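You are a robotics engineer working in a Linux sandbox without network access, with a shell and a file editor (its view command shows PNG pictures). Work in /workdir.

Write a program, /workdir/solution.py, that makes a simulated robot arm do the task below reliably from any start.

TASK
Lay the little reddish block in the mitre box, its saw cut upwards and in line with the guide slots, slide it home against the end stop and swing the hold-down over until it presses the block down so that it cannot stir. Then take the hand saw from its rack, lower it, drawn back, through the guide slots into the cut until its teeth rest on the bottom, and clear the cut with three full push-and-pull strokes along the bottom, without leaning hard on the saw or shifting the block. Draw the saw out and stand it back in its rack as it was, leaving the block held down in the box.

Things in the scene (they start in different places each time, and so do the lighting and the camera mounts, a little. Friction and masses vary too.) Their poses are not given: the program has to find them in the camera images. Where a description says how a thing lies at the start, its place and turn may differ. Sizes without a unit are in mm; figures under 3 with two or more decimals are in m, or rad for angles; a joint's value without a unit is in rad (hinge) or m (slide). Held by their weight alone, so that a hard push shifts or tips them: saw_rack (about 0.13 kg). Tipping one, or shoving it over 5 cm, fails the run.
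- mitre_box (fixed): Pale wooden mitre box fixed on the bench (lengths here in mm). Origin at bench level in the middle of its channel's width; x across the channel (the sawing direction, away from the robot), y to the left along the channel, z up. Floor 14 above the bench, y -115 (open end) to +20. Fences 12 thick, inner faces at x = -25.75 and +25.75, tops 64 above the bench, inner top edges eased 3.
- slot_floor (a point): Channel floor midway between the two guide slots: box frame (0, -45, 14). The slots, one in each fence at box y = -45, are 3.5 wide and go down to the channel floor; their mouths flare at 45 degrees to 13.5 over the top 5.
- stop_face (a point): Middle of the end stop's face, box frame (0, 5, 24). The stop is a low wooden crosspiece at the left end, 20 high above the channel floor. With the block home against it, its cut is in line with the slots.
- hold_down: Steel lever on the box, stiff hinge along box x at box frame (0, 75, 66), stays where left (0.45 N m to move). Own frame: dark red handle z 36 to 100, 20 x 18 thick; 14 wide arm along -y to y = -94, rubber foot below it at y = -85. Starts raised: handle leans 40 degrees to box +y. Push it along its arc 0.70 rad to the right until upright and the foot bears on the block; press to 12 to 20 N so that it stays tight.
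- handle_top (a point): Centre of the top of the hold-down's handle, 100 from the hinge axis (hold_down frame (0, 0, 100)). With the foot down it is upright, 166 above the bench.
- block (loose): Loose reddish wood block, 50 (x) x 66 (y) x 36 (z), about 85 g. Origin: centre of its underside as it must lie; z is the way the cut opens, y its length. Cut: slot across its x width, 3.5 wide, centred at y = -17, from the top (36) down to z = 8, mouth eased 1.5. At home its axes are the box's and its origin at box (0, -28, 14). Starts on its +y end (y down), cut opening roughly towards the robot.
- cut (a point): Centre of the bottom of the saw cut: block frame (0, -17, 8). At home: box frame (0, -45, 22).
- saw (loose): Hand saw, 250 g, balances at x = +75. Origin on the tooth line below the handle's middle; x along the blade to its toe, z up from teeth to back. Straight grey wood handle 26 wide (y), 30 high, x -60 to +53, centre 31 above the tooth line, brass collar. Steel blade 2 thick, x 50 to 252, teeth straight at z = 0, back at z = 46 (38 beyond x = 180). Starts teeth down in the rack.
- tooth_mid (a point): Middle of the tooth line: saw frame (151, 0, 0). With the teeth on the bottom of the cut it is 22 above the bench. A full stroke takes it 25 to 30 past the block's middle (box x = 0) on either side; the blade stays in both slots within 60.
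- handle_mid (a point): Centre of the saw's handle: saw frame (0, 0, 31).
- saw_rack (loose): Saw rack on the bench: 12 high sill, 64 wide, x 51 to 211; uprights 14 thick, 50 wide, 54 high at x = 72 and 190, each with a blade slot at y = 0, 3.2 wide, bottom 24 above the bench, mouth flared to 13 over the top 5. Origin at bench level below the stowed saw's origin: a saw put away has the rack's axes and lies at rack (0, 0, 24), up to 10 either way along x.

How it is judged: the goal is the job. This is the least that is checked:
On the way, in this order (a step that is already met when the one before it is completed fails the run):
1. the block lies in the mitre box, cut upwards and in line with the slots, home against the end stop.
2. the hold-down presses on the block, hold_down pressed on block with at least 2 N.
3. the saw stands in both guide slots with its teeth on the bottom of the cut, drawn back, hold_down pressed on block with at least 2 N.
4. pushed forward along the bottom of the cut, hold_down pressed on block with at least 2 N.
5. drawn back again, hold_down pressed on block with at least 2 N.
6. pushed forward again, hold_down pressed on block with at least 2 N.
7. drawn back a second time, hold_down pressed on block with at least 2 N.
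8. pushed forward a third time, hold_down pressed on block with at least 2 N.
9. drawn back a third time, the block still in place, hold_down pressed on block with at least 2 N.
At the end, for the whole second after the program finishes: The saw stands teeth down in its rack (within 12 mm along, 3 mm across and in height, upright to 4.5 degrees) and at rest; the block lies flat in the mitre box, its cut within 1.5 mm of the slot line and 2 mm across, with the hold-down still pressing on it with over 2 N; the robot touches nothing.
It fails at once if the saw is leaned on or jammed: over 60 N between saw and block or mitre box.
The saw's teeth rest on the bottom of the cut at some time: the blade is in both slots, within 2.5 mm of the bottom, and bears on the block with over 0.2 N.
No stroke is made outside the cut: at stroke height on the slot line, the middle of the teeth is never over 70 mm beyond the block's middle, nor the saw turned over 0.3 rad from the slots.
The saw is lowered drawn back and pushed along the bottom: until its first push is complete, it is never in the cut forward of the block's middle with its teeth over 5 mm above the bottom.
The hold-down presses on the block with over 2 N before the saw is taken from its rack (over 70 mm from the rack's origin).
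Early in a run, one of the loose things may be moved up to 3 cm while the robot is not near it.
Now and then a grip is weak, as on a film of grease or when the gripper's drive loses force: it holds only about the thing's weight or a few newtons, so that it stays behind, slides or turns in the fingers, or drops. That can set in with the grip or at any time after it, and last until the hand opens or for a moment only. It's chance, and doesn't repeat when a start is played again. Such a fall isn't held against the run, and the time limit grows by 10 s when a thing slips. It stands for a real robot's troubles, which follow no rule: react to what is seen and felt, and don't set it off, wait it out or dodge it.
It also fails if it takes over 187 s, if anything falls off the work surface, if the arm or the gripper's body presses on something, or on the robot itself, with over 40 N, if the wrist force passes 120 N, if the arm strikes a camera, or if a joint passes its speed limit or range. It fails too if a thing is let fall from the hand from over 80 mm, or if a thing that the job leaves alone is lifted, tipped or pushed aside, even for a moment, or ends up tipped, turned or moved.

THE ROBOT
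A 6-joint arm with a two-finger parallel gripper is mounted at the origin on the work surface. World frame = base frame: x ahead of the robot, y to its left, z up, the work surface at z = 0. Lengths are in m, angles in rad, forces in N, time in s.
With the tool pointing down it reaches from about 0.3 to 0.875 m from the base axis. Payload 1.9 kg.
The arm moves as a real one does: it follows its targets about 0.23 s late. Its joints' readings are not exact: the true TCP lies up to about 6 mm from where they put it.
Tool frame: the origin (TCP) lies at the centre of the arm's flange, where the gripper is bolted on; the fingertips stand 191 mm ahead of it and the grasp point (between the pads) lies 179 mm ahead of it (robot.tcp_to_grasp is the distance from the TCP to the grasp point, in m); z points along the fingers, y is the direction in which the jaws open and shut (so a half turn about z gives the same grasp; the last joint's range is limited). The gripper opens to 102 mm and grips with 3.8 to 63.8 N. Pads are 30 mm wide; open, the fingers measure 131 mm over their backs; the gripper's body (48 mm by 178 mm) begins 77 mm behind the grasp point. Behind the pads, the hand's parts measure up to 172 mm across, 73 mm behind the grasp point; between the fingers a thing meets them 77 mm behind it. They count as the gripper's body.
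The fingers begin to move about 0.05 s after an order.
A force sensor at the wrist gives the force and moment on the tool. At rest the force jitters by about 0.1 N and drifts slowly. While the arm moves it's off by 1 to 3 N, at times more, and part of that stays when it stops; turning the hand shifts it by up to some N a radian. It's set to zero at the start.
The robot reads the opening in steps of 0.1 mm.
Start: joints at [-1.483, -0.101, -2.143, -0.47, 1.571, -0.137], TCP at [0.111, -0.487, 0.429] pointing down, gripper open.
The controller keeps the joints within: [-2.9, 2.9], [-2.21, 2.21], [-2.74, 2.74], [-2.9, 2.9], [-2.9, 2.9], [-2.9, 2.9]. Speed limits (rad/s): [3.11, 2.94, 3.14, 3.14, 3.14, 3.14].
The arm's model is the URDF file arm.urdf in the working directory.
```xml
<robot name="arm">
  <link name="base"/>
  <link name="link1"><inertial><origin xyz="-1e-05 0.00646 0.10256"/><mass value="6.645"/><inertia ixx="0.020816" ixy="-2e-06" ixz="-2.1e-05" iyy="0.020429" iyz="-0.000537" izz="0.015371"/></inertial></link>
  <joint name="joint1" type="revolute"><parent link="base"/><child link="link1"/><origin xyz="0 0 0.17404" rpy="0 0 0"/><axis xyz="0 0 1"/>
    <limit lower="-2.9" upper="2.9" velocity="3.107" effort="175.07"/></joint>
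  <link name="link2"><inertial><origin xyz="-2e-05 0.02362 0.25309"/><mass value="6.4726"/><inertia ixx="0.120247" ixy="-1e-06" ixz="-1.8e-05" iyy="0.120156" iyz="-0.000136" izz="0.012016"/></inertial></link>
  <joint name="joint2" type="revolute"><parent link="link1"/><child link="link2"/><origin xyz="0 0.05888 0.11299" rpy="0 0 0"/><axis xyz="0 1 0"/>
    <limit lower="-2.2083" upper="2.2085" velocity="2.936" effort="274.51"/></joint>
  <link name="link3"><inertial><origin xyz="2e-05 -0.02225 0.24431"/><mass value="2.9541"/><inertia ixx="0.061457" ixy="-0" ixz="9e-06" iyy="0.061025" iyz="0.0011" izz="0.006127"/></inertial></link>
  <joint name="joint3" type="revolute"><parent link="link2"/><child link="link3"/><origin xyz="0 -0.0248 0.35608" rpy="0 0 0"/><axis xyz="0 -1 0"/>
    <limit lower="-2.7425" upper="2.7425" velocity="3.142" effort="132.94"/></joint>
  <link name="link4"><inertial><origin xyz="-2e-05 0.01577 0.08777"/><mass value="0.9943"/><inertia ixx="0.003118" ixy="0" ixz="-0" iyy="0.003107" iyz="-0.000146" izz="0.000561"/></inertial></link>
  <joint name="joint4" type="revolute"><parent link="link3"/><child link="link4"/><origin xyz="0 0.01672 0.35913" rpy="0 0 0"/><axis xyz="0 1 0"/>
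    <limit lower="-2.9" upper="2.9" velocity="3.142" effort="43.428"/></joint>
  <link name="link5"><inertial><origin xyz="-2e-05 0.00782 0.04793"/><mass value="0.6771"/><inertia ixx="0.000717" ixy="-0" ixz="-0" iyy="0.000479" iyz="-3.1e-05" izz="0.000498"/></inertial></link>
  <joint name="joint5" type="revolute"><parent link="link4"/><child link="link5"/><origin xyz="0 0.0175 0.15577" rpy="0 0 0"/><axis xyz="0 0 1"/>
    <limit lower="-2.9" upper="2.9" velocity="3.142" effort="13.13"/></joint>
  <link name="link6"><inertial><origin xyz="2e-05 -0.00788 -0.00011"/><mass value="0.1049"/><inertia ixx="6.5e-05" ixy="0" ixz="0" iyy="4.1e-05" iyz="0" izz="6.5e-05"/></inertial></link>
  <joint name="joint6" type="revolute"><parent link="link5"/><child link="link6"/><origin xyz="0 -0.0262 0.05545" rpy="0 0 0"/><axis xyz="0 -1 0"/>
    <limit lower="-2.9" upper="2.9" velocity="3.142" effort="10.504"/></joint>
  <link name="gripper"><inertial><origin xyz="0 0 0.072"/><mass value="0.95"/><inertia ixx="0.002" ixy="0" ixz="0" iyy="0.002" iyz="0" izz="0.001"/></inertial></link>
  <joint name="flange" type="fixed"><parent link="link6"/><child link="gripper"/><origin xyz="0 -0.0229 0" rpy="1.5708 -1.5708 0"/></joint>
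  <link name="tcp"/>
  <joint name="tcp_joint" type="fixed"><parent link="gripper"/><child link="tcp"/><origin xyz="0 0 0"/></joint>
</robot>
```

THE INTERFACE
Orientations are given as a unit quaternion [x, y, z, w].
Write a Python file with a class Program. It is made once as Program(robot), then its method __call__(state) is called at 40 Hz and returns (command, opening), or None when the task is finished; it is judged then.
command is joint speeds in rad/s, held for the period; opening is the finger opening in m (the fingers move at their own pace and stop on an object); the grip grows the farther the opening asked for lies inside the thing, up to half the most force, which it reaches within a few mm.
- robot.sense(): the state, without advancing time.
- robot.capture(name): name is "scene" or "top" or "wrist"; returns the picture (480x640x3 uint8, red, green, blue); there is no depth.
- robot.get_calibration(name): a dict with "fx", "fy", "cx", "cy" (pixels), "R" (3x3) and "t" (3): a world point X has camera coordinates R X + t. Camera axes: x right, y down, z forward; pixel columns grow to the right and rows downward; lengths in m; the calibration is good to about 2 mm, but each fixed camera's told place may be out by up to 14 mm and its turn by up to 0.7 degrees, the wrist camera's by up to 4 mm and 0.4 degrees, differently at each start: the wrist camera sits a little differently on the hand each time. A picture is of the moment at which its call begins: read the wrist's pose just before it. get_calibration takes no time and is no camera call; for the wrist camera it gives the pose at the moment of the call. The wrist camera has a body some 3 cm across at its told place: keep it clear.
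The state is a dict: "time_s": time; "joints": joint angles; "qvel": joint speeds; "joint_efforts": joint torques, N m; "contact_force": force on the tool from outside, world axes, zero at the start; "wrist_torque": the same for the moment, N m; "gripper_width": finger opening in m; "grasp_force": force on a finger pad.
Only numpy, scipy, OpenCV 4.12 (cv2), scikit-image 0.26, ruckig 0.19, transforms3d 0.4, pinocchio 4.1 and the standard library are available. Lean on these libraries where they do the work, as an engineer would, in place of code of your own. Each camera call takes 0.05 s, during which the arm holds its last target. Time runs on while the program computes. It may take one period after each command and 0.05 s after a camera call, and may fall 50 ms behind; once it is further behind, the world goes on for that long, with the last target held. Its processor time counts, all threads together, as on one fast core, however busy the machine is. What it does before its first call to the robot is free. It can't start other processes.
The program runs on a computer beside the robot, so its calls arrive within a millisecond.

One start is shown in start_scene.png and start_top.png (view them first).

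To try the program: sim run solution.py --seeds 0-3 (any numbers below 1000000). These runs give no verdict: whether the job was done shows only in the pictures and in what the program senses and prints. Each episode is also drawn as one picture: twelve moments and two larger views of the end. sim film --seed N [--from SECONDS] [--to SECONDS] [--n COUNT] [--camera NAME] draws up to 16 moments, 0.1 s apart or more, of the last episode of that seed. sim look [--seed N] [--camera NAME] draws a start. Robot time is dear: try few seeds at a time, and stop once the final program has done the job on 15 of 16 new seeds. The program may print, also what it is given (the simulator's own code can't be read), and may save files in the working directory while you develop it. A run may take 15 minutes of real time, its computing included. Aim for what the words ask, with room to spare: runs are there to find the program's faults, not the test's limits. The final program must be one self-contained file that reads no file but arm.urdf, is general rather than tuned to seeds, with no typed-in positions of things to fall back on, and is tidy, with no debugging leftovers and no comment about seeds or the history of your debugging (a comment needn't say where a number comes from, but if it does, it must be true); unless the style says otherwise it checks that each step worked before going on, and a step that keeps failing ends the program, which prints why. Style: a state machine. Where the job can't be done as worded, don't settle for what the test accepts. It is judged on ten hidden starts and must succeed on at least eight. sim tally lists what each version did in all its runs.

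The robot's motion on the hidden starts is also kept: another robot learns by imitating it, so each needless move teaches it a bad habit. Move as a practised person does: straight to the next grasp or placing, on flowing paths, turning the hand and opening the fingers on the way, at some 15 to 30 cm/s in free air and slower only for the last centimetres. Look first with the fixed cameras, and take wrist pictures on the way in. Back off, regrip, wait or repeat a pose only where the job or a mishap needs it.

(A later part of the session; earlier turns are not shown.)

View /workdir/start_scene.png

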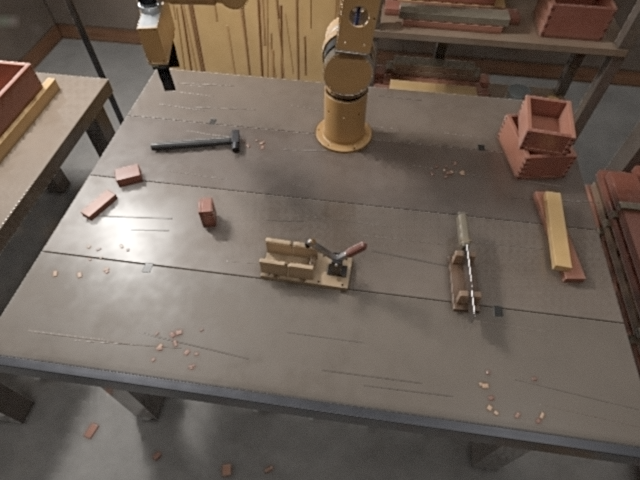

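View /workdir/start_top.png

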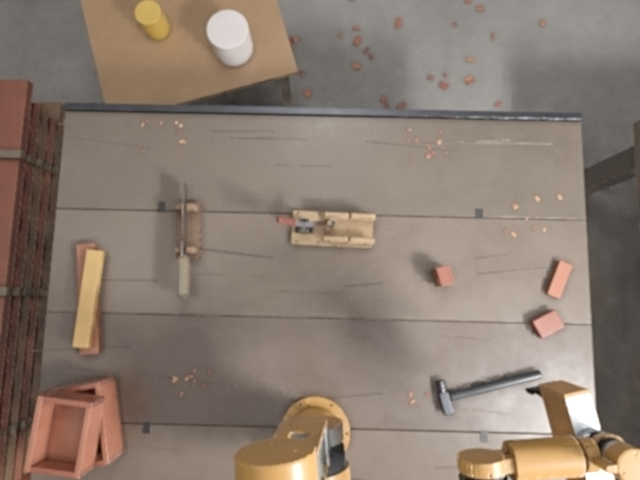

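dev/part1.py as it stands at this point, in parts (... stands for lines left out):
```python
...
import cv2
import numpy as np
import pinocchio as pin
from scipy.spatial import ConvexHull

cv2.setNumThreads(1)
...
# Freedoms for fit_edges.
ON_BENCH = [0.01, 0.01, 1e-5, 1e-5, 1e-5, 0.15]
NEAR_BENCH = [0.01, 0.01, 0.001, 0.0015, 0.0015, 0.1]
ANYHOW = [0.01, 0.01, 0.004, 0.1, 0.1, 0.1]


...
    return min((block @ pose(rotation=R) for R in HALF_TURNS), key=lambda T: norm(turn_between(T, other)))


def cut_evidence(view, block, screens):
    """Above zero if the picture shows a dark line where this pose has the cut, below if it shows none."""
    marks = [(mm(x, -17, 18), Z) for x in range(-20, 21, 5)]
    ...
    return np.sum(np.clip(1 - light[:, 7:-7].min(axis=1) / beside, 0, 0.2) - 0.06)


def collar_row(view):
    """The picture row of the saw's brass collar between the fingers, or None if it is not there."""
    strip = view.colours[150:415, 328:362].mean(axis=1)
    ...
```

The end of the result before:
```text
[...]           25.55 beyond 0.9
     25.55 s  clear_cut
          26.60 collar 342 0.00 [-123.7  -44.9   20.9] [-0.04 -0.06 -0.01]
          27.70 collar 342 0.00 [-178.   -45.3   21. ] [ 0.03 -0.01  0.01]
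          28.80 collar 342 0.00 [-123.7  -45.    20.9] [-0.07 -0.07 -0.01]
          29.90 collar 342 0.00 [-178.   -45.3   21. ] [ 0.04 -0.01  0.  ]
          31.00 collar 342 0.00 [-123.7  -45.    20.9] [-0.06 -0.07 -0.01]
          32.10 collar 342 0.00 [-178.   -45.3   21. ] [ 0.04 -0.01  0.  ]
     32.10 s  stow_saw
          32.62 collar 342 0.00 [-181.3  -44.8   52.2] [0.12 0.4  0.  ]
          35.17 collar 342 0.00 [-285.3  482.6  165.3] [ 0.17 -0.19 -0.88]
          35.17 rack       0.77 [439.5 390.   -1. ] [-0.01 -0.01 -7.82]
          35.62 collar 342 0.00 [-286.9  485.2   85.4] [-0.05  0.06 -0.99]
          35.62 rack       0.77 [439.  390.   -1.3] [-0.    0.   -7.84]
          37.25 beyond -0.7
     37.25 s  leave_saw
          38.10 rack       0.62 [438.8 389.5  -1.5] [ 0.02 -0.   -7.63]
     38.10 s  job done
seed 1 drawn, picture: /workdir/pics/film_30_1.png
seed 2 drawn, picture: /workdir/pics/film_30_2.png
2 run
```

View /workdir/pics/film_30_1.png

View /workdir/pics/m.png

View /workdir/pics/m2.png

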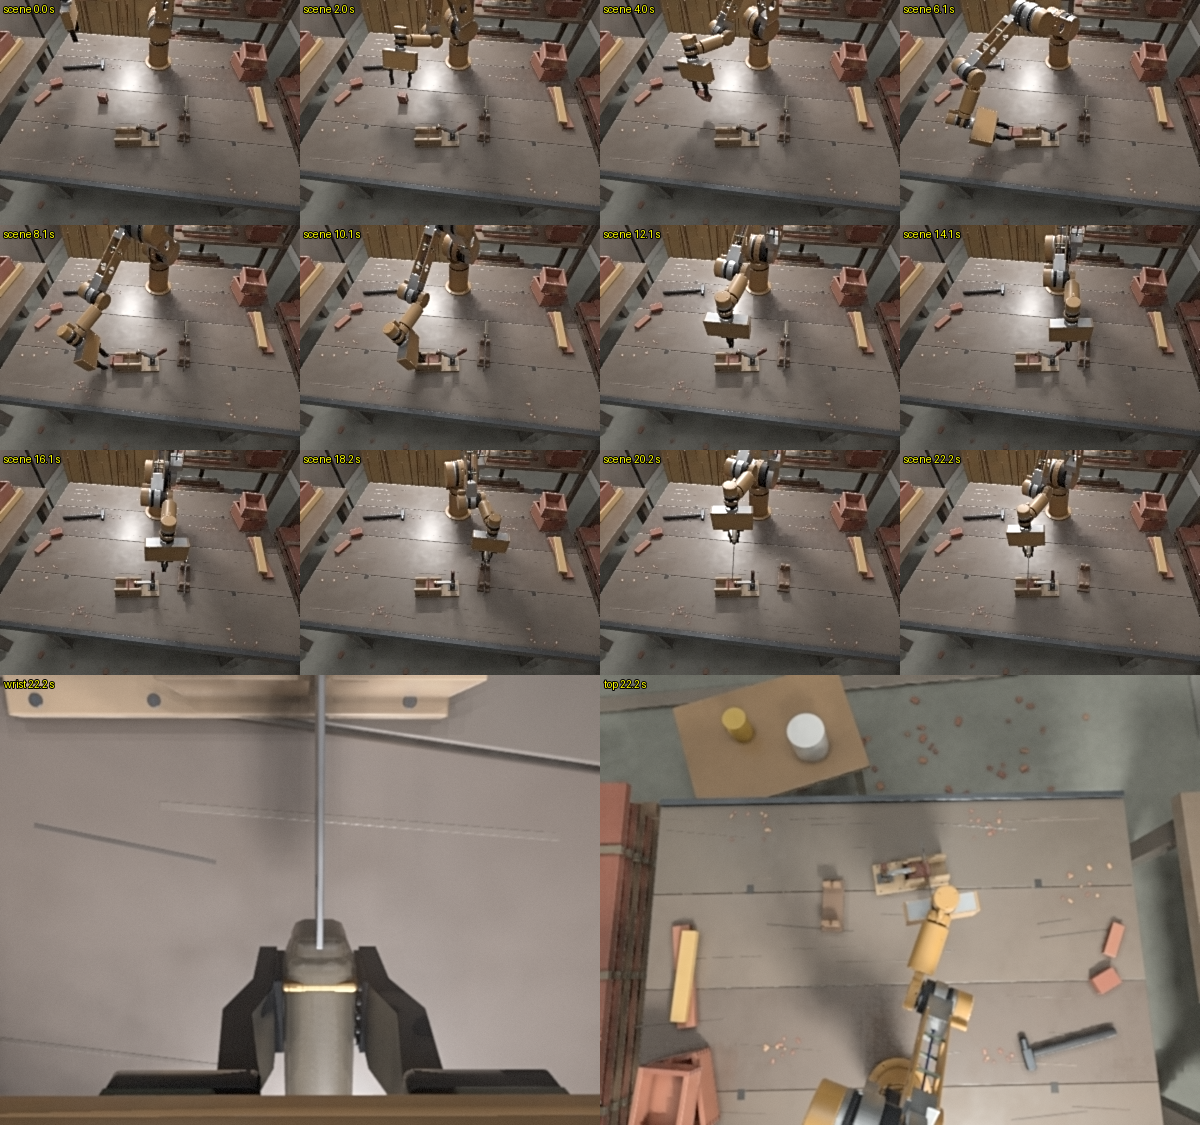

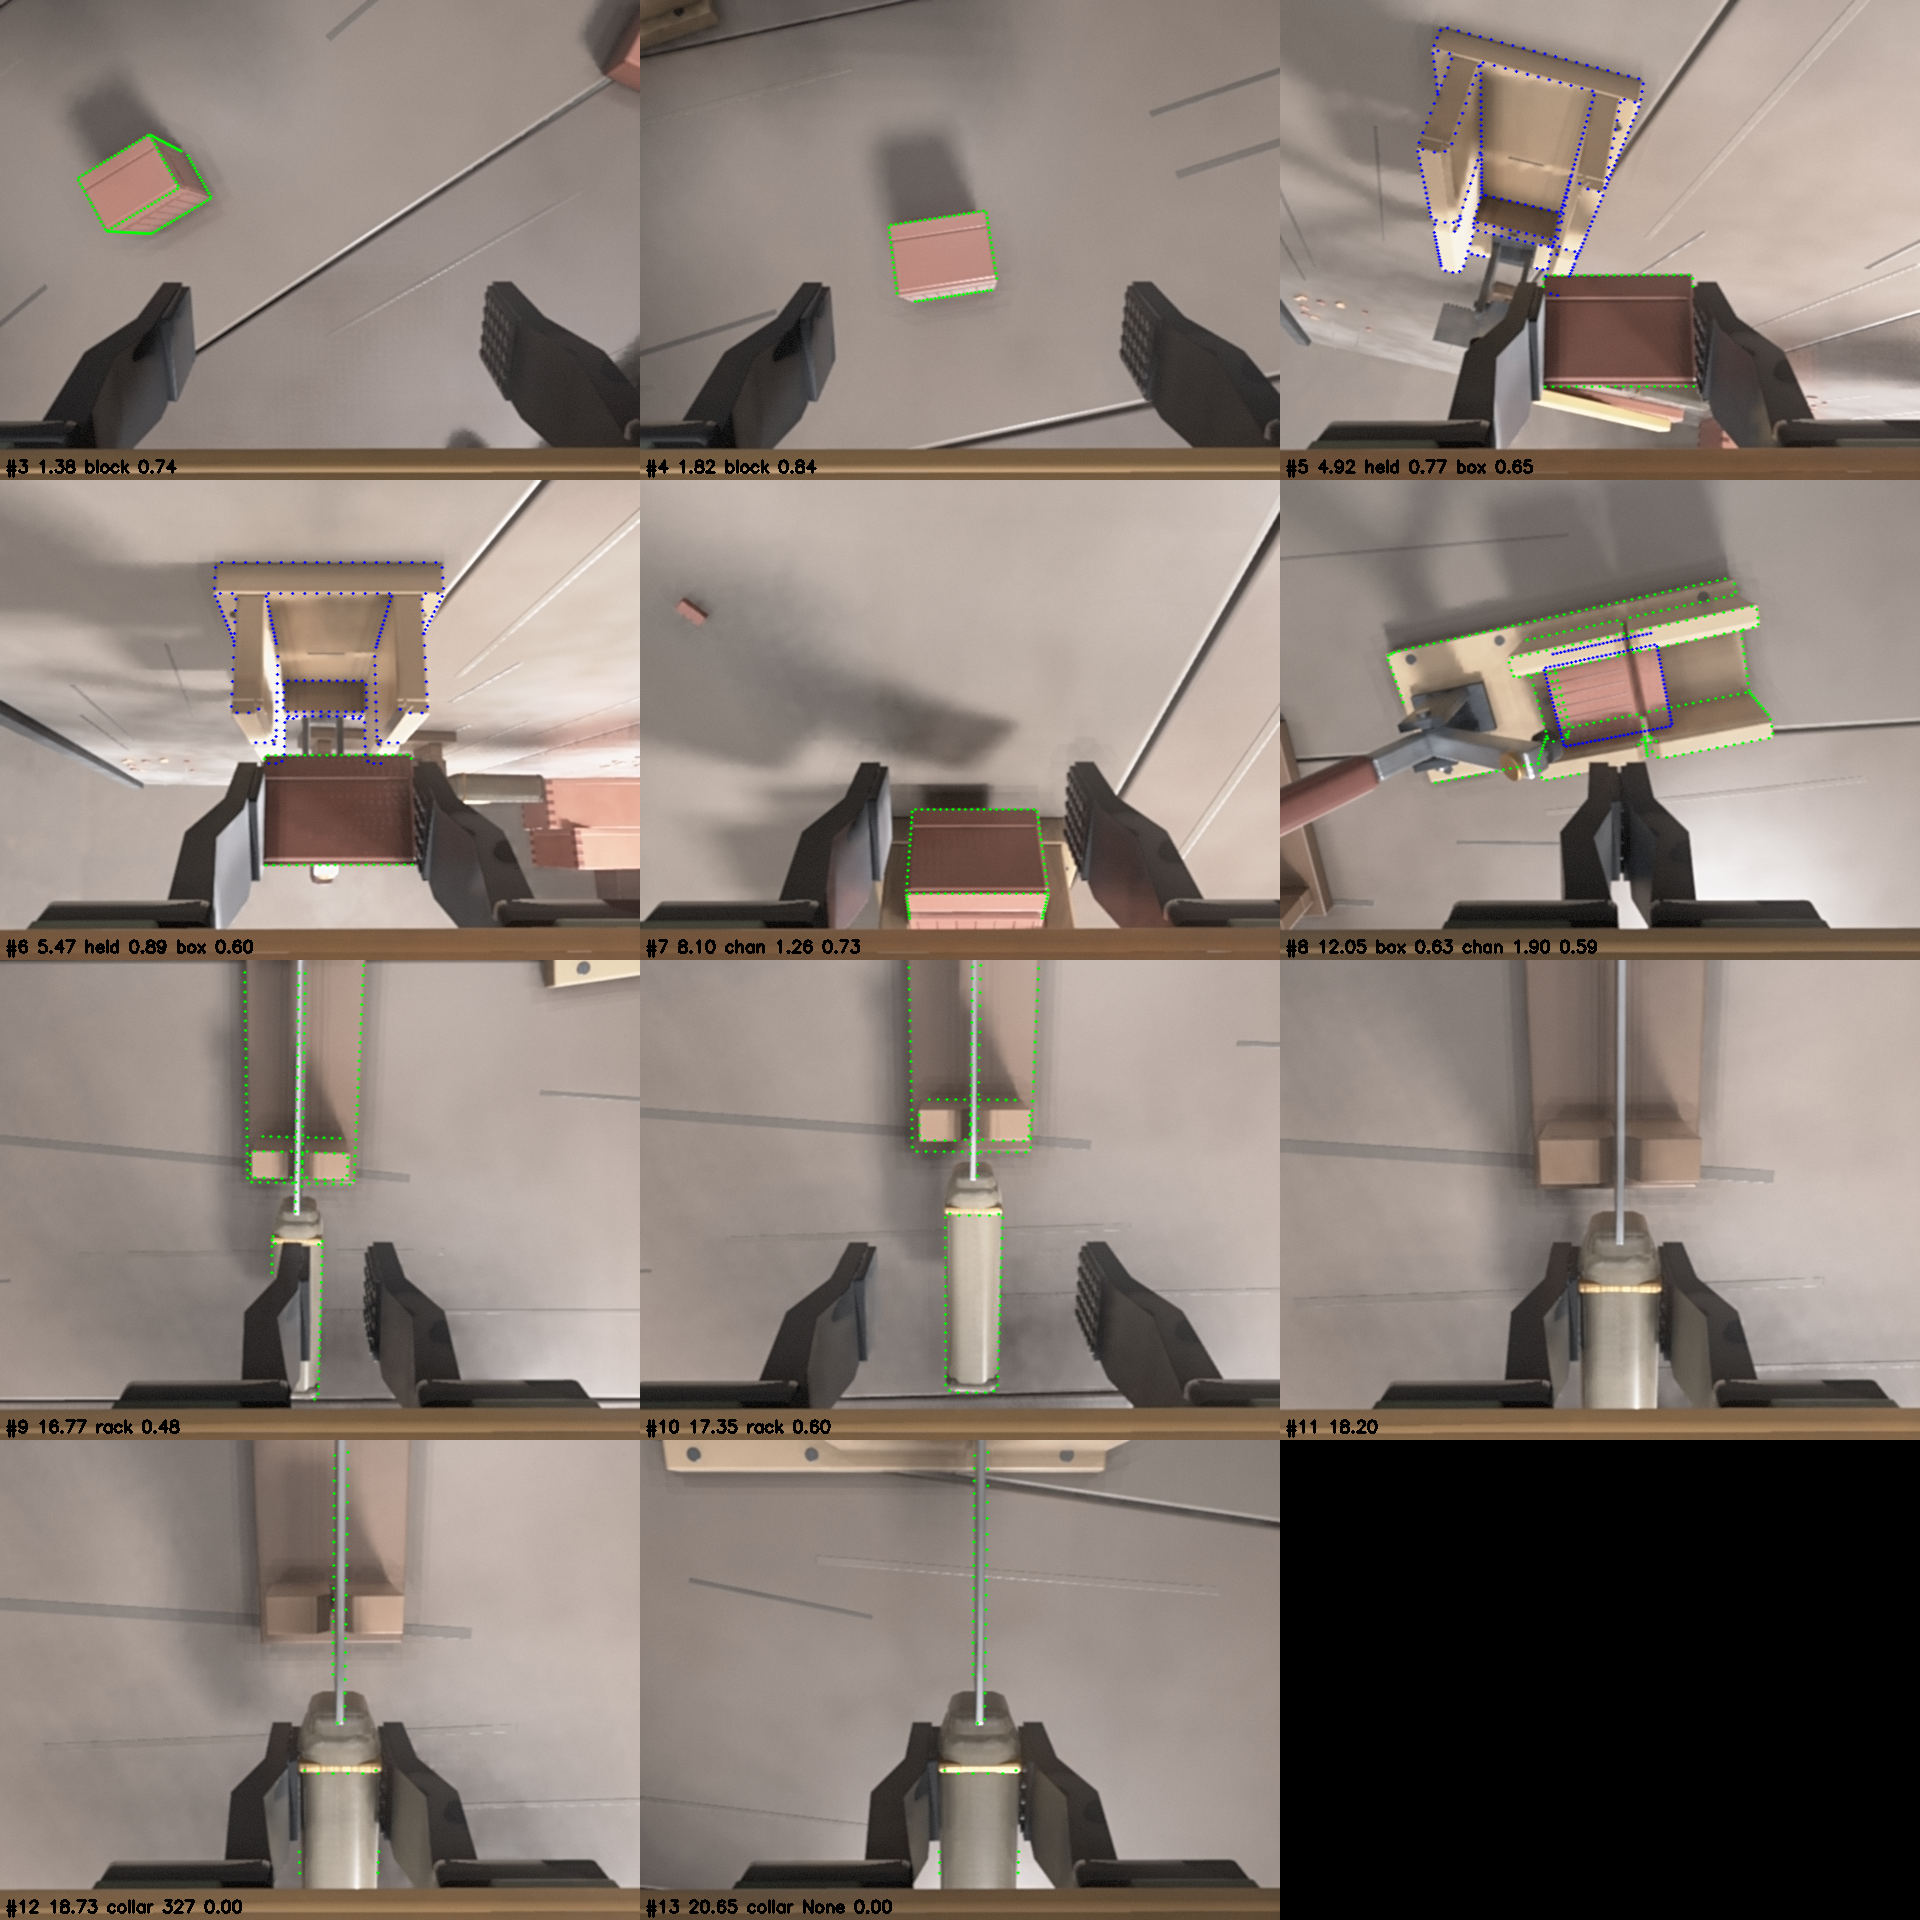

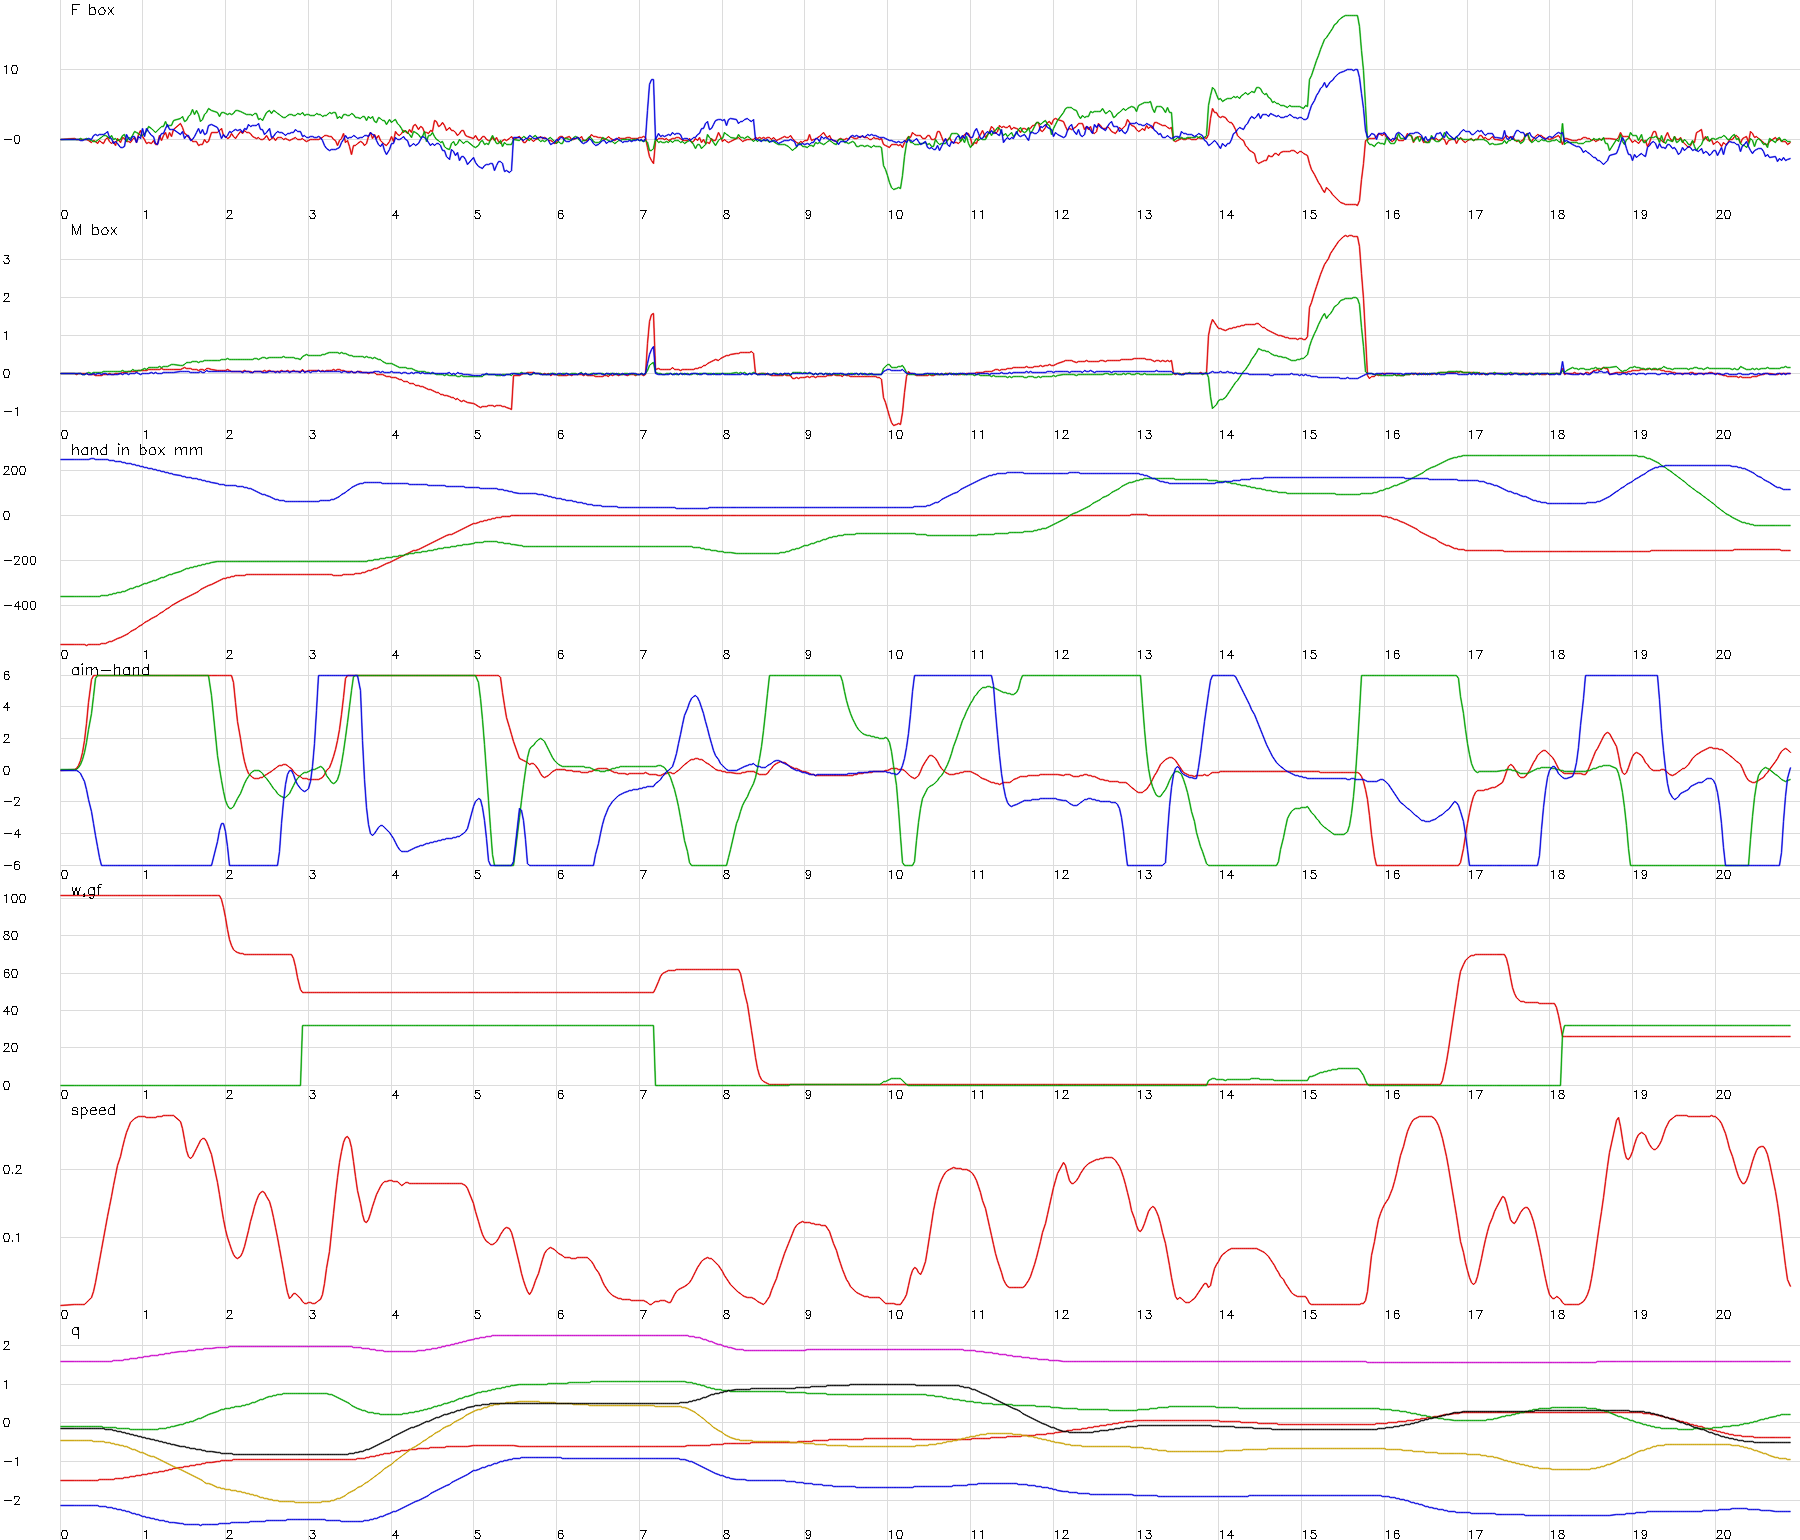

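```bash
cd /workdir; python3 - <<'E'
s=open('dev/part1.py').read()
s=s[:s.index("def collar_row")]+'''def collar_shift(view, saw, reach):
    """How far along the saw its brass collar shows from where this pose has it; None if it does not show."""
    step = 0.25 * MM
    shifts = np.arange(-reach, reach, step)
    points = mm(35.7, 0, 46) + shifts[:, None, None] * X + np.linspace(-10, 10, 41)[:, None] * MM * Y
    pixels = view.project(apply(saw, points))
    strip = view.sample(pixels).mean(axis=1)
    brass = (strip[:, 1] + strip[:, 2]) / (gaussian_filter1d(strip[:, 0], 16) + 30)
    band = gaussian_filter1d(brass, 3)
    band -= np.maximum(np.roll(band, 16), np.roll(band, -16))
    band *= view.sees(apply(saw, points[:, 20] - X * 5 * MM))
    collar_shift.dbg = band.max(), band[np.abs(shifts - shifts[band.argmax()]) > 4 * MM].max()  # self.dbg(
    return shifts[band.argmax()] if band.max() > 0.08 else None
'''
s=s.replace("from scipy.spatial","from scipy.ndimage import gaussian_filter1d\nfrom scipy.spatial")
s=s.replace('''def cut_evidence(''','''def block_lying_anyhow(view, near, box, screens):
    """The block in a wrist picture, on the bench or on the box; its cut may be at any of four places."""
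    patches = [p for p in red_patches(view, 1200) if norm(view.on_level(p.mean(axis=0), near[2]) - near) < 0.08]
    if not patches:
        return None
    patch = min(patches, key=lambda p: norm(view.on_level(p.mean(axis=0), near[2]) - near))
    rests = FLAT, ON_END, ON_SIDE
    fits = [fit_shape(view, BLOCK, match_block(view, patch, rest, box[2, 3])[0], NEAR_BENCH, screens, RED_EDGE)
            for rest in rests]
    if BOX.distance(apply(inv(box), near[None]))[0] < 0.05:
        y = apply(inv(box), view.on_level(patch.mean(axis=0), 0.05))[1]
        for R, height in (FLAT, ON_END):
            in_channel = box @ pose((0, y, 14 * MM + height), R)
            guess, _ = search_edges(view, BLOCK, in_channel, 0.025, screens=screens, gains=RED_EDGE)
            fits.append(fit_shape(view, BLOCK, guess, NEAR_BENCH, screens, RED_EDGE))
        for (R, height), k, floor in itertools.product(rests, range(4), (0.012, 0.035, 0.06)):
            leaning = rot(rot(Z * k * np.pi / 2) @ X * 0.35) @ R, height
            T, support = fit_shape(view, BLOCK, match_block(view, patch, leaning, floor)[0], ANYHOW, screens, RED_EDGE)
            if clearance([(BLOCK, T)], screens) > -3 * MM:
                fits.append((T, support - 0.1))
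    block, support = max(fits, key=lambda fit: fit[1])
    return block if support > 0.4 else None


def cut_evidence(''')
s=s.replace("ANYHOW = [0.01, 0.01, 0.004, 0.1, 0.1, 0.1]","ANYHOW = [0.02, 0.02, 0.02, 0.3, 0.3, 0.3]")
open('dev/part1.py','w').write(s)

s=open('dev/part3.py').read()
s=s.replace("corner + mm(0, 9.5, 3)","corner + mm(0, 9.5, -2)").replace("Z * 0.046), 0.22)","Z * 0.051), 0.22)")
s=s.replace('''raise Mishap("the saw left the fingers")''','''raise Mishap("the saw left the fingers", self.seek_saw)''')
s=s.replace('''        self.grip_width = self.collar = self.block_place = None
''','''        self.grip_width = self.collar = self.block_place = None
        self.droop = 0.0                               # how far at most a slipped saw hangs toe down
''')
s=s.replace("HALF_STROKE = 28 * MM\n","""SAW_WEIGHT = 2.45
HALF_STROKE = 28 * MM
BALANCED = 56 * MM                         # pushed so far, the saw stands in the cut unheld
""")
a=s.index("    def saw_slipped");b=s.index("    # Moves")
s=s[:a]+'''    def check_held_saw(self, view):
        """The collar moves in the picture whether the saw slides or turns between the fingers."""
        shift = collar_shift(view, self.hand @ self.held, 25 * MM)
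        self.dbg("collar %s %s" % (shift and round(shift * 1e3, 2), np.array(collar_shift.dbg)), view, SAW, self.hand @ self.held, 0, self.box)
        if shift is None or abs(shift - self.collar) > 0.9 * MM:
            self.droop = 1.1 if shift is None else np.clip((shift - self.collar) / (12 * MM), 0, 1.1)
            raise Mishap("the saw slipped in the fingers", self.rest_saw)

'''+s[b:]
s=s.replace("        yield from self.travel(0.9)\n","        yield from self.travel(1.1)\n").replace("yield from self.wait(0.55)","yield from self.wait(0.7)").replace("mm(0, -60, 186)","mm(0, -70, 186)")
a=s.index("    def fetch_saw")
s=s[:a]+'''    def fetch_saw(self):
        def above(height):
            return shifted(self.rack @ SAW_STOWED @ SAW_GRIP, Z * height)

        self.arm.move(above(0.1))
        yield from self.wait(0.6)
        self.opening = 0.08
        yield from self.travel(0.35)
        if not self.refit_rack(self.look(), STOWED_SAW, 0.045):
            raise Mishap("the saw is not where it was seen", self.fetch_saw)
        self.arm.move(above(0.1), duration=0.35)
        yield from self.travel(0.4)
        self.arm.move(above(0), BRISK)
        yield from self.travel(0.6)
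        if not self.refit_rack(self.look(), STOWED_SAW, 0.006):
            raise Mishap("the saw is not where it was seen", self.fetch_saw)
        self.opening = 0.044
        yield from self.grasp_saw(self.rack @ SAW_STOWED)
        return self.enter_cut

    def grasp_saw(self, saw):
        self.arm.move(saw @ SAW_GRIP, BRISK, 0.4)
        yield from self.travel()
        if not (yield from self.grasp(SAW, SAW_GRIP, 26 * MM)):
            raise Mishap("the fingers missed the saw", self.seek_saw)
        self.collar = collar_shift(self.look(), self.hand @ self.held, 25 * MM)
        self.dbg("collar %s" % self.collar)
        if self.collar is None or abs(self.collar) > 3 * MM:
            self.droop = 0.0
            raise Mishap("the saw does not sit right in the fingers", self.rest_saw)

    def carry(self, until):
        """Travel with the saw, looking at it whenever a jolt or a slack grip is felt."""
        calm = 0
        while self.arm.time_left > until:
            calm += 1
            jolt = norm((self.loads[-1] - self.loads[-2])[3:]) > 0.1
            if calm > 6 and (jolt or self.sensed["grasp_force"] < 15):
                self.check_held_saw(self.look())
                calm = 0
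            yield

    def lift_saw_towards(self, hand):
        """Draw the saw up out of its slots and take it over the hold-down, until it can start down."""
        top = self.box[2, 3] + 0.22
        self.arm.move_by(Z * 0.045, 0.12)
        yield from self.travel(0.28)
        self.check_held_saw(self.look())
        self.arm.move_by(Z * (top - self.arm.goal[2, 3]))
        yield from self.travel(self.arm.time_left - 0.22)
        self.arm.move(shifted(hand, Z * (top - hand[2, 3])))
        yield from self.carry(0.6)
        self.check_held_saw(self.look())

    def lower_saw(self, saw, force, speed, creep=0.006):
        """Lower the saw to this pose, letting slots guide it sideways, until it bears with the force."""
        return (yield from self.feel_towards(
            saw @ SAW_GRIP, -Z, lambda: self.upthrust() / force, speed, creep, 5 * MM,
            lambda: self.give_way(saw[:3, 1], mm(130, 0, 20))))

    def enter_cut(self):
        """Lower the saw, drawn back, through the guide slots until its teeth rest on the bottom."""
        saw = saw_in_cut(self.box, -HALF_STROKE)
        if not self.is_over(saw):
            yield from self.lift_saw_towards(saw @ SAW_GRIP)
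        self.arm.move(shifted(saw @ SAW_GRIP, Z * 0.058), duration=1.0)
        yield from self.carry(0.25)
        self.check_held_saw(self.look())
        beyond = yield from self.lower_saw(saw, 2.0, 0.045)
        self.check_held_saw(self.look())
        if beyond is None:
            self.droop = 0.0
            raise Mishap("the saw does not bear on the bottom of the cut", self.rest_saw)
        if beyond < -5 * MM:
            raise Mishap("the saw caught on the way into the cut", self.enter_cut)
        return self.clear_cut

    def is_over(self, saw):
        """Whether the hand is in the plane of a saw at this pose, and about over its handle."""
        x, y, _ = apply(inv(saw), self.hand[:3, 3]) - SAW_GRIP[:3, 3]
        return abs(x) < 0.1 and abs(y) < 4 * MM and abs(turn_between(saw @ SAW_GRIP, self.hand)[2]) < 0.03

    def saw_to(self, travel, speed=0.1, play=1 * MM):
        """One pass along the bottom of the cut, keeping a light pressure on the teeth."""
        forwards, sunk = self.box[:3, 0], 0.0
        self.arm.move_by(forwards * ((saw_in_cut(self.box, travel) @ SAW_GRIP - self.arm.goal)[:3, 3] @ forwards), speed)
        while self.arm.strokes:
            force = self.load()[0]
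            if norm(force) > 25:
                self.arm.halt()
                raise Mishap("the saw jams in the cut")
            self.give_way(self.box[:3, 1], apply(inv(self.hand) @ self.box, mm(0, -45, 35)))
            sink = np.clip(sunk + (2.0 - force[2]) * 0.5 * play * DT, -play, 1 * MM) - sunk
            sunk += sink
            self.arm.nudge(-Z * sink)
            yield

    def clear_cut(self):
        while self.strokes_left:
            for travel in (HALF_STROKE, -HALF_STROKE):
                yield from self.saw_to(travel)
                self.check_held_saw(self.look())
            self.strokes_left -= 1
        return self.stow_saw

    def stow_saw(self):
        def above(height):
            return shifted(self.rack @ SAW_STOWED @ SAW_GRIP, Z * height)

        if not self.is_over(self.rack @ SAW_STOWED):
            yield from self.lift_saw_towards(above(0))
        self.arm.move(above(0.05), duration=1.15)
        for until, radius in ((0.65, 0.04), (0.25, 0.006)):
            yield from self.carry(until)
            view = self.look()
            self.check_held_saw(view)
            seen = self.refit_rack(view, RACK, radius, [(SAW, self.hand @ self.held)])
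            self.arm.move(above(0.047), duration=0.3)
        if not seen:
            raise Mishap("the rack is not where it was", self.stow_saw)
        yield from self.travel(0.25)
        beyond = yield from self.lower_saw(self.rack @ SAW_STOWED, 2.0, 0.045, 0.008)
        if beyond is not None and beyond < -5 * MM:
            self.check_held_saw(self.look())
            raise Mishap("the saw caught on the way into the rack", self.stow_saw)
        return self.leave_saw

    def leave_saw(self):
        yield from self.release(30 * MM)
        self.arm.move_by(Z * 0.08)
        yield from self.travel()
        view = self.look()
        self.refit_rack(view, RACK, 0.006, [(SAW, self.rack @ SAW_STOWED)])
        saw, support = fit_shape(view, SAW, self.rack @ SAW_STOWED, NEAR_BENCH, [(RACK, self.rack)])
        along = collar_shift(view, self.rack @ SAW_STOWED, 25 * MM)
        self.dbg("stowed %s" % along, view, SAW, saw, support, self.rack)
        if support < 0.4 or along is None or abs(along) > 8 * MM or abs((inv(self.rack) @ saw)[1, 3]) > 3.5 * MM:
            raise Mishap("the saw does not stand right in its rack", self.seek_saw)
        return None

    # States after a mishap

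    def turn_block(self):
        """Put the held block on the spare place, lying so that it can be taken for the box."""
        place = self.block_place @ inv(self.held)
        self.arm.move(shifted(place, Z * 0.085))
        yield from self.travel(0.25)
        self.check_held_block(self.look())
        yield from self.feel_towards(place, -Z, lambda: self.upthrust() / 4, 0.1, overrun=0.003)
        yield from self.release(20 * MM)
        self.block = self.block_place
        self.arm.move_by(Z * 0.08)
        yield from self.travel(0.3)
        return self.fetch_block

    def put_block_down(self):
        """Set a block that has slipped down on the bench, clear of the box."""
        hand = self.arm.goal
        if tilt_of(hand) > 0.8:
            hand = pose(hand[:3, 3], rot(unit(np.cross(hand[:3, 2], -Z)) * (tilt_of(hand) - 0.8)) @ hand[:3, :3])
        while self.near_box(hand):
            hand = shifted(hand, -self.box[:3, 1] * 0.02)
        self.arm.move(hand, BRISK)
        yield from self.travel(0.1)
        yield from self.feel_towards(shifted(hand, Z * (0.03 - hand[2, 3])), -Z, lambda: self.upthrust() / 4, 0.04,
                                     overrun=0.003)
        yield from self.release(30 * MM)
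        return self.seek_block

    def seek_block(self):
        """Find the block after it was lost, whichever way up it lies."""
        self.holding, spot = None, self.hand[:3, 3] * (1, 1, 0) + Z * 0.03
        self.opening = min(self.width + 6 * MM, WIDE_OPEN)
        self.arm.move_by(Z * max(0.19 - self.arm.goal[2, 3], 0.01), BRISK)
        yield from self.travel()
        self.opening = WIDE_OPEN
        for name in ("top", "scene"):
            view = self.look(name)
            patches = [p for p in red_patches(view, 60, self.not_clutter[name])
                       if within_reach(view.on_level(p.mean(axis=0), 0.03))]
            if patches:
                spot = view.on_level(max(patches, key=len).mean(axis=0), 0.03)
                break
        looks, aside = [], -self.box[:3, 1] * 0.08
        for _ in range(3):
            outwards = unit(spot * (1, 1, 0))
            place = (spot + aside - 0.08 * outwards) * (1, 1, 0)
            place *= np.clip(norm(place), 0.36, 0.8) / norm(place)
            self.arm.move(pose(place + Z * 0.19, rot(Z * heading(outwards)) @ DOWN))
            yield from self.travel()
            view = self.look()
            block = block_lying_anyhow(view, spot, self.box, self.fixtures)
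            if block is None:
                raise Mishap("the block is not to be seen", self.seek_block)
            if self.near_box(block) and self.refit_box(view, 0.03, [(BLOCK, block)]):
                again = block_lying_anyhow(view, spot, self.box, self.fixtures)
                block = block if again is None else again
            looks.append((view, block))
            options = [block @ pose(rotation=R) for R in HALF_TURNS]
            marks = [sum(cut_evidence(v, like(b, T), self.fixtures) for v, b in looks) for T in options]
            self.block, spot = options[np.argmax(marks)], block[:3, 3]
            self.dbg("found %s" % np.array(marks), view, BLOCK, self.block, 0, self.box)
            if max(marks) > max(sorted(marks)[-2], 0) + 0.2:
                break
            side = unit(block[:3, 0 if abs(block[2, 0]) < 0.7 else 2] * (1, 1, 0))   # the cut shows in the sides
            aside = 0.14 * side * np.sign(side @ outwards) + 0.03 * outwards
        else:
            raise Mishap("the block's cut is not to be seen", self.seek_block)
        in_box = inv(self.box) @ self.block
        if norm(turn_between(in_box, BLOCK_HOME)) > 0.06 or norm((in_box - BLOCK_HOME)[::2, 3]) > 4 * MM:
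            return self.fetch_block
        self.opening = 0.0
        self.arm.move(shifted(self.behind_block(self.block, 12 * MM), Z * 0.07))
        yield from self.travel(0.2)
        return self.slide_home

    def free_strip(self):
        """The nearest pose, to the left or right of the held saw, in which it can stand on the bench."""
        saw = level(self.arm.goal @ self.held)
        saw[2, 3] = self.box[2, 3]
        strip = np.array([mm(x, y, 12) for x in range(-160, 270, 10) for y in (-10, 10)])
        for offset in sorted(np.arange(-0.4, 0.4, 0.01), key=abs):
            T = saw @ pose(Y * offset)
            gaps = [shape.distance(apply(inv(S) @ T, strip)).min() for shape, S in ((BOX, self.box), (RACK, self.rack))]
            if min(gaps) > 15 * MM and clearance(hand_parts(T @ SAW_GRIP, 0.04), self.fixtures) > 10 * MM:
                return T, abs(offset)
        raise Mishap("there is no room to rest the saw")

    def stand_saw_on_bench(self):
        """Press a drooping saw level on the bench, drawing back so that its toe does not dig in."""
        def draw_back():
            force = self.push_on(saw[:3, 0])
            if norm(self.arm.goal[:2, 3]) > 0.34:
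                self.arm.nudge(saw[:3, 0] * np.clip(force + 0.5, -5, 0) * 10 * MM * DT)

        saw, distance = self.free_strip()
        if distance > 5 * MM:
            sides = [apply(inv(self.box), T[:3, 3])[1] - 0.075 for T in (saw, self.hand)]
            hurdle = 0.17 if sides[0] * sides[1] < 0 or abs(sides[1]) < 0.05 else 0.09
            self.arm.move_by(Z * max(hurdle + 0.04 + 0.23 * np.sin(self.droop) - self.hand[2, 3], 0), BRISK)
            yield from self.travel(0.2)
            self.arm.move(shifted(saw @ SAW_GRIP, Z * (self.arm.goal[2, 3] - 0.031)), BRISK)
            yield from self.travel(0.2)
        self.arm.move_by(Z * min(0.05 + 0.23 * np.sin(self.droop) - self.arm.goal[2, 3], 0), BRISK)
        yield from self.travel()
        yield from self.wait(0.2)
        self.tare()
        yield from self.feel_towards(shifted(saw @ SAW_GRIP, Z * 0.015), -Z, lambda: self.upthrust() / 12, 0.04, 0.01,
                                     0.02, draw_back)
        return shifted(saw, (self.hand - saw @ SAW_GRIP)[:3, 3] * (1, 1, 0))

    def rest_saw(self):
        """Rest a saw that has slipped, in the slots it is over or else on the bench, and grip it afresh."""
        in_cut, in_rack = self.is_over(saw_in_cut(self.box, 0)), self.is_over(self.rack @ SAW_STOWED)
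        if in_cut or in_rack:
            saw = saw_in_cut(self.box, BALANCED) if in_cut else self.rack @ SAW_STOWED
            if self.hand[2, 3] > (saw @ SAW_GRIP)[2, 3] + 5 * MM:
                yield from self.wait(0.2)
                self.tare()
                yield from self.lower_saw(shifted(saw, Z * 5 * MM), 8.0, 0.03, 0.01)
        else:
            saw = yield from self.stand_saw_on_bench()
        if in_cut:
            for travel in (HALF_STROKE, BALANCED, BALANCED):
                slid = collar_shift(self.look(), self.hand @ self.held, 45 * MM) or 0.0
                yield from self.saw_to(travel - max(slid, -10 * MM), 0.04, 6 * MM)
        yield from self.release(20 * MM if in_cut or in_rack else 12 * MM)
        yield from self.wait(0.25)
        shift = collar_shift(self.look(), saw, 60 * MM)
        self.dbg("rested %s %s %s" % (in_cut, in_rack, shift))
        if shift is None:
            raise Mishap("the saw is not between the fingers", self.seek_saw)
        if in_rack and not self.strokes_left and abs(shift) < 4 * MM:
            return self.leave_saw
        self.tare()
        self.zero[2] -= SAW_WEIGHT
        yield from self.grasp_saw(saw @ pose(X * shift))
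        if in_cut:
            yield from self.saw_to(-HALF_STROKE, 0.05, 2 * MM)
            return self.clear_cut
        return self.enter_cut if self.strokes_left else self.stow_saw

    def seek_saw(self):
        """Take hold of a saw that was left standing in the rack or the cut, perhaps tipped on to its handle."""
        self.holding, self.opening = None, 0.07
        self.arm.move_by(Z * (0.14 - self.arm.goal[2, 3]), BRISK)
        yield from self.travel()
        view = self.look()
        guesses = []
        for saw, edge in ((self.rack @ SAW_STOWED, 80), *((saw_in_cut(self.box, x * MM), 126 - x) for x in (-28, 28))):
            pivot = pose(X * edge * MM)
            tipping = np.arcsin((saw[2, 3] + 16 * MM) / ((edge + 60) * MM))
            guesses += [saw, saw @ pivot @ pose(rotation=rot(-Y * tipping)) @ inv(pivot)]
        screens = [(RACK, self.rack), *self.fixtures]
        fits = [fit_shape(view, SAW, T @ pose(X * shift), [0.001] * 3 + [0.01] * 3, screens)
                for T in guesses if (shift := collar_shift(view, T, 60 * MM)) is not None]
        for T, support in fits: self.dbg("saw?", view, SAW, T, support, self.box)
        saw, support = max(fits, key=lambda fit: fit[1], default=(None, 0))
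        if support < 0.45:
            raise Mishap("the saw has fallen over")
        self.arm.move(shifted(saw @ SAW_GRIP, Z * 0.05), BRISK)
        yield from self.travel(0.3)
        yield from self.grasp_saw(saw)
        upright = self.rack @ SAW_STOWED if self.is_over(self.rack @ SAW_STOWED) else saw_in_cut(self.box, 0)
        self.arm.move(upright @ pose(X * (inv(upright) @ saw)[0, 3] + Z * 8 * MM) @ SAW_GRIP, 0.04)
        yield from self.travel()
        return self.rest_saw
'''
open('dev/part3.py','w').write(s)
E
cat > dev/a8.py <<'E'
import sys,glob;sys.path.insert(0,'dev')
from show import *
for fn in sorted(glob.glob('dev/data/r_*.pkl')):
    d=pickle.load(open(fn,'rb'));o=[]
    for f in d['fits']:
        if f[0].startswith('collar'):
            s=collar_shift(mk(d['views'][f[1]]),f[3],.025);o.append('%s(%.2f %.2f)'%(s and round(s*1e3,2),*collar_shift.dbg))
    print(fn,*o)
E
python3 dev/a8.py; python3 dev/show.py r_2 19.5 39
```

View /workdir/pics/m2.png

```text
dev/data/r_0.pkl
dev/data/r_1.pkl 0.5(0.21 0.01) 1.0(0.13 0.01)
dev/data/r_2.pkl -3.5(0.28 0.02) -3.5(0.26 0.03) -3.5(0.29 0.03) -3.5(0.29 0.03) -3.5(0.29 0.03) -3.5(0.29 0.03) -3.5(0.29 0.03) -3.5(0.29 0.03) -3.5(0.28 0.03) -3.5(0.28 0.02) -3.5(0.28 0.02)
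```

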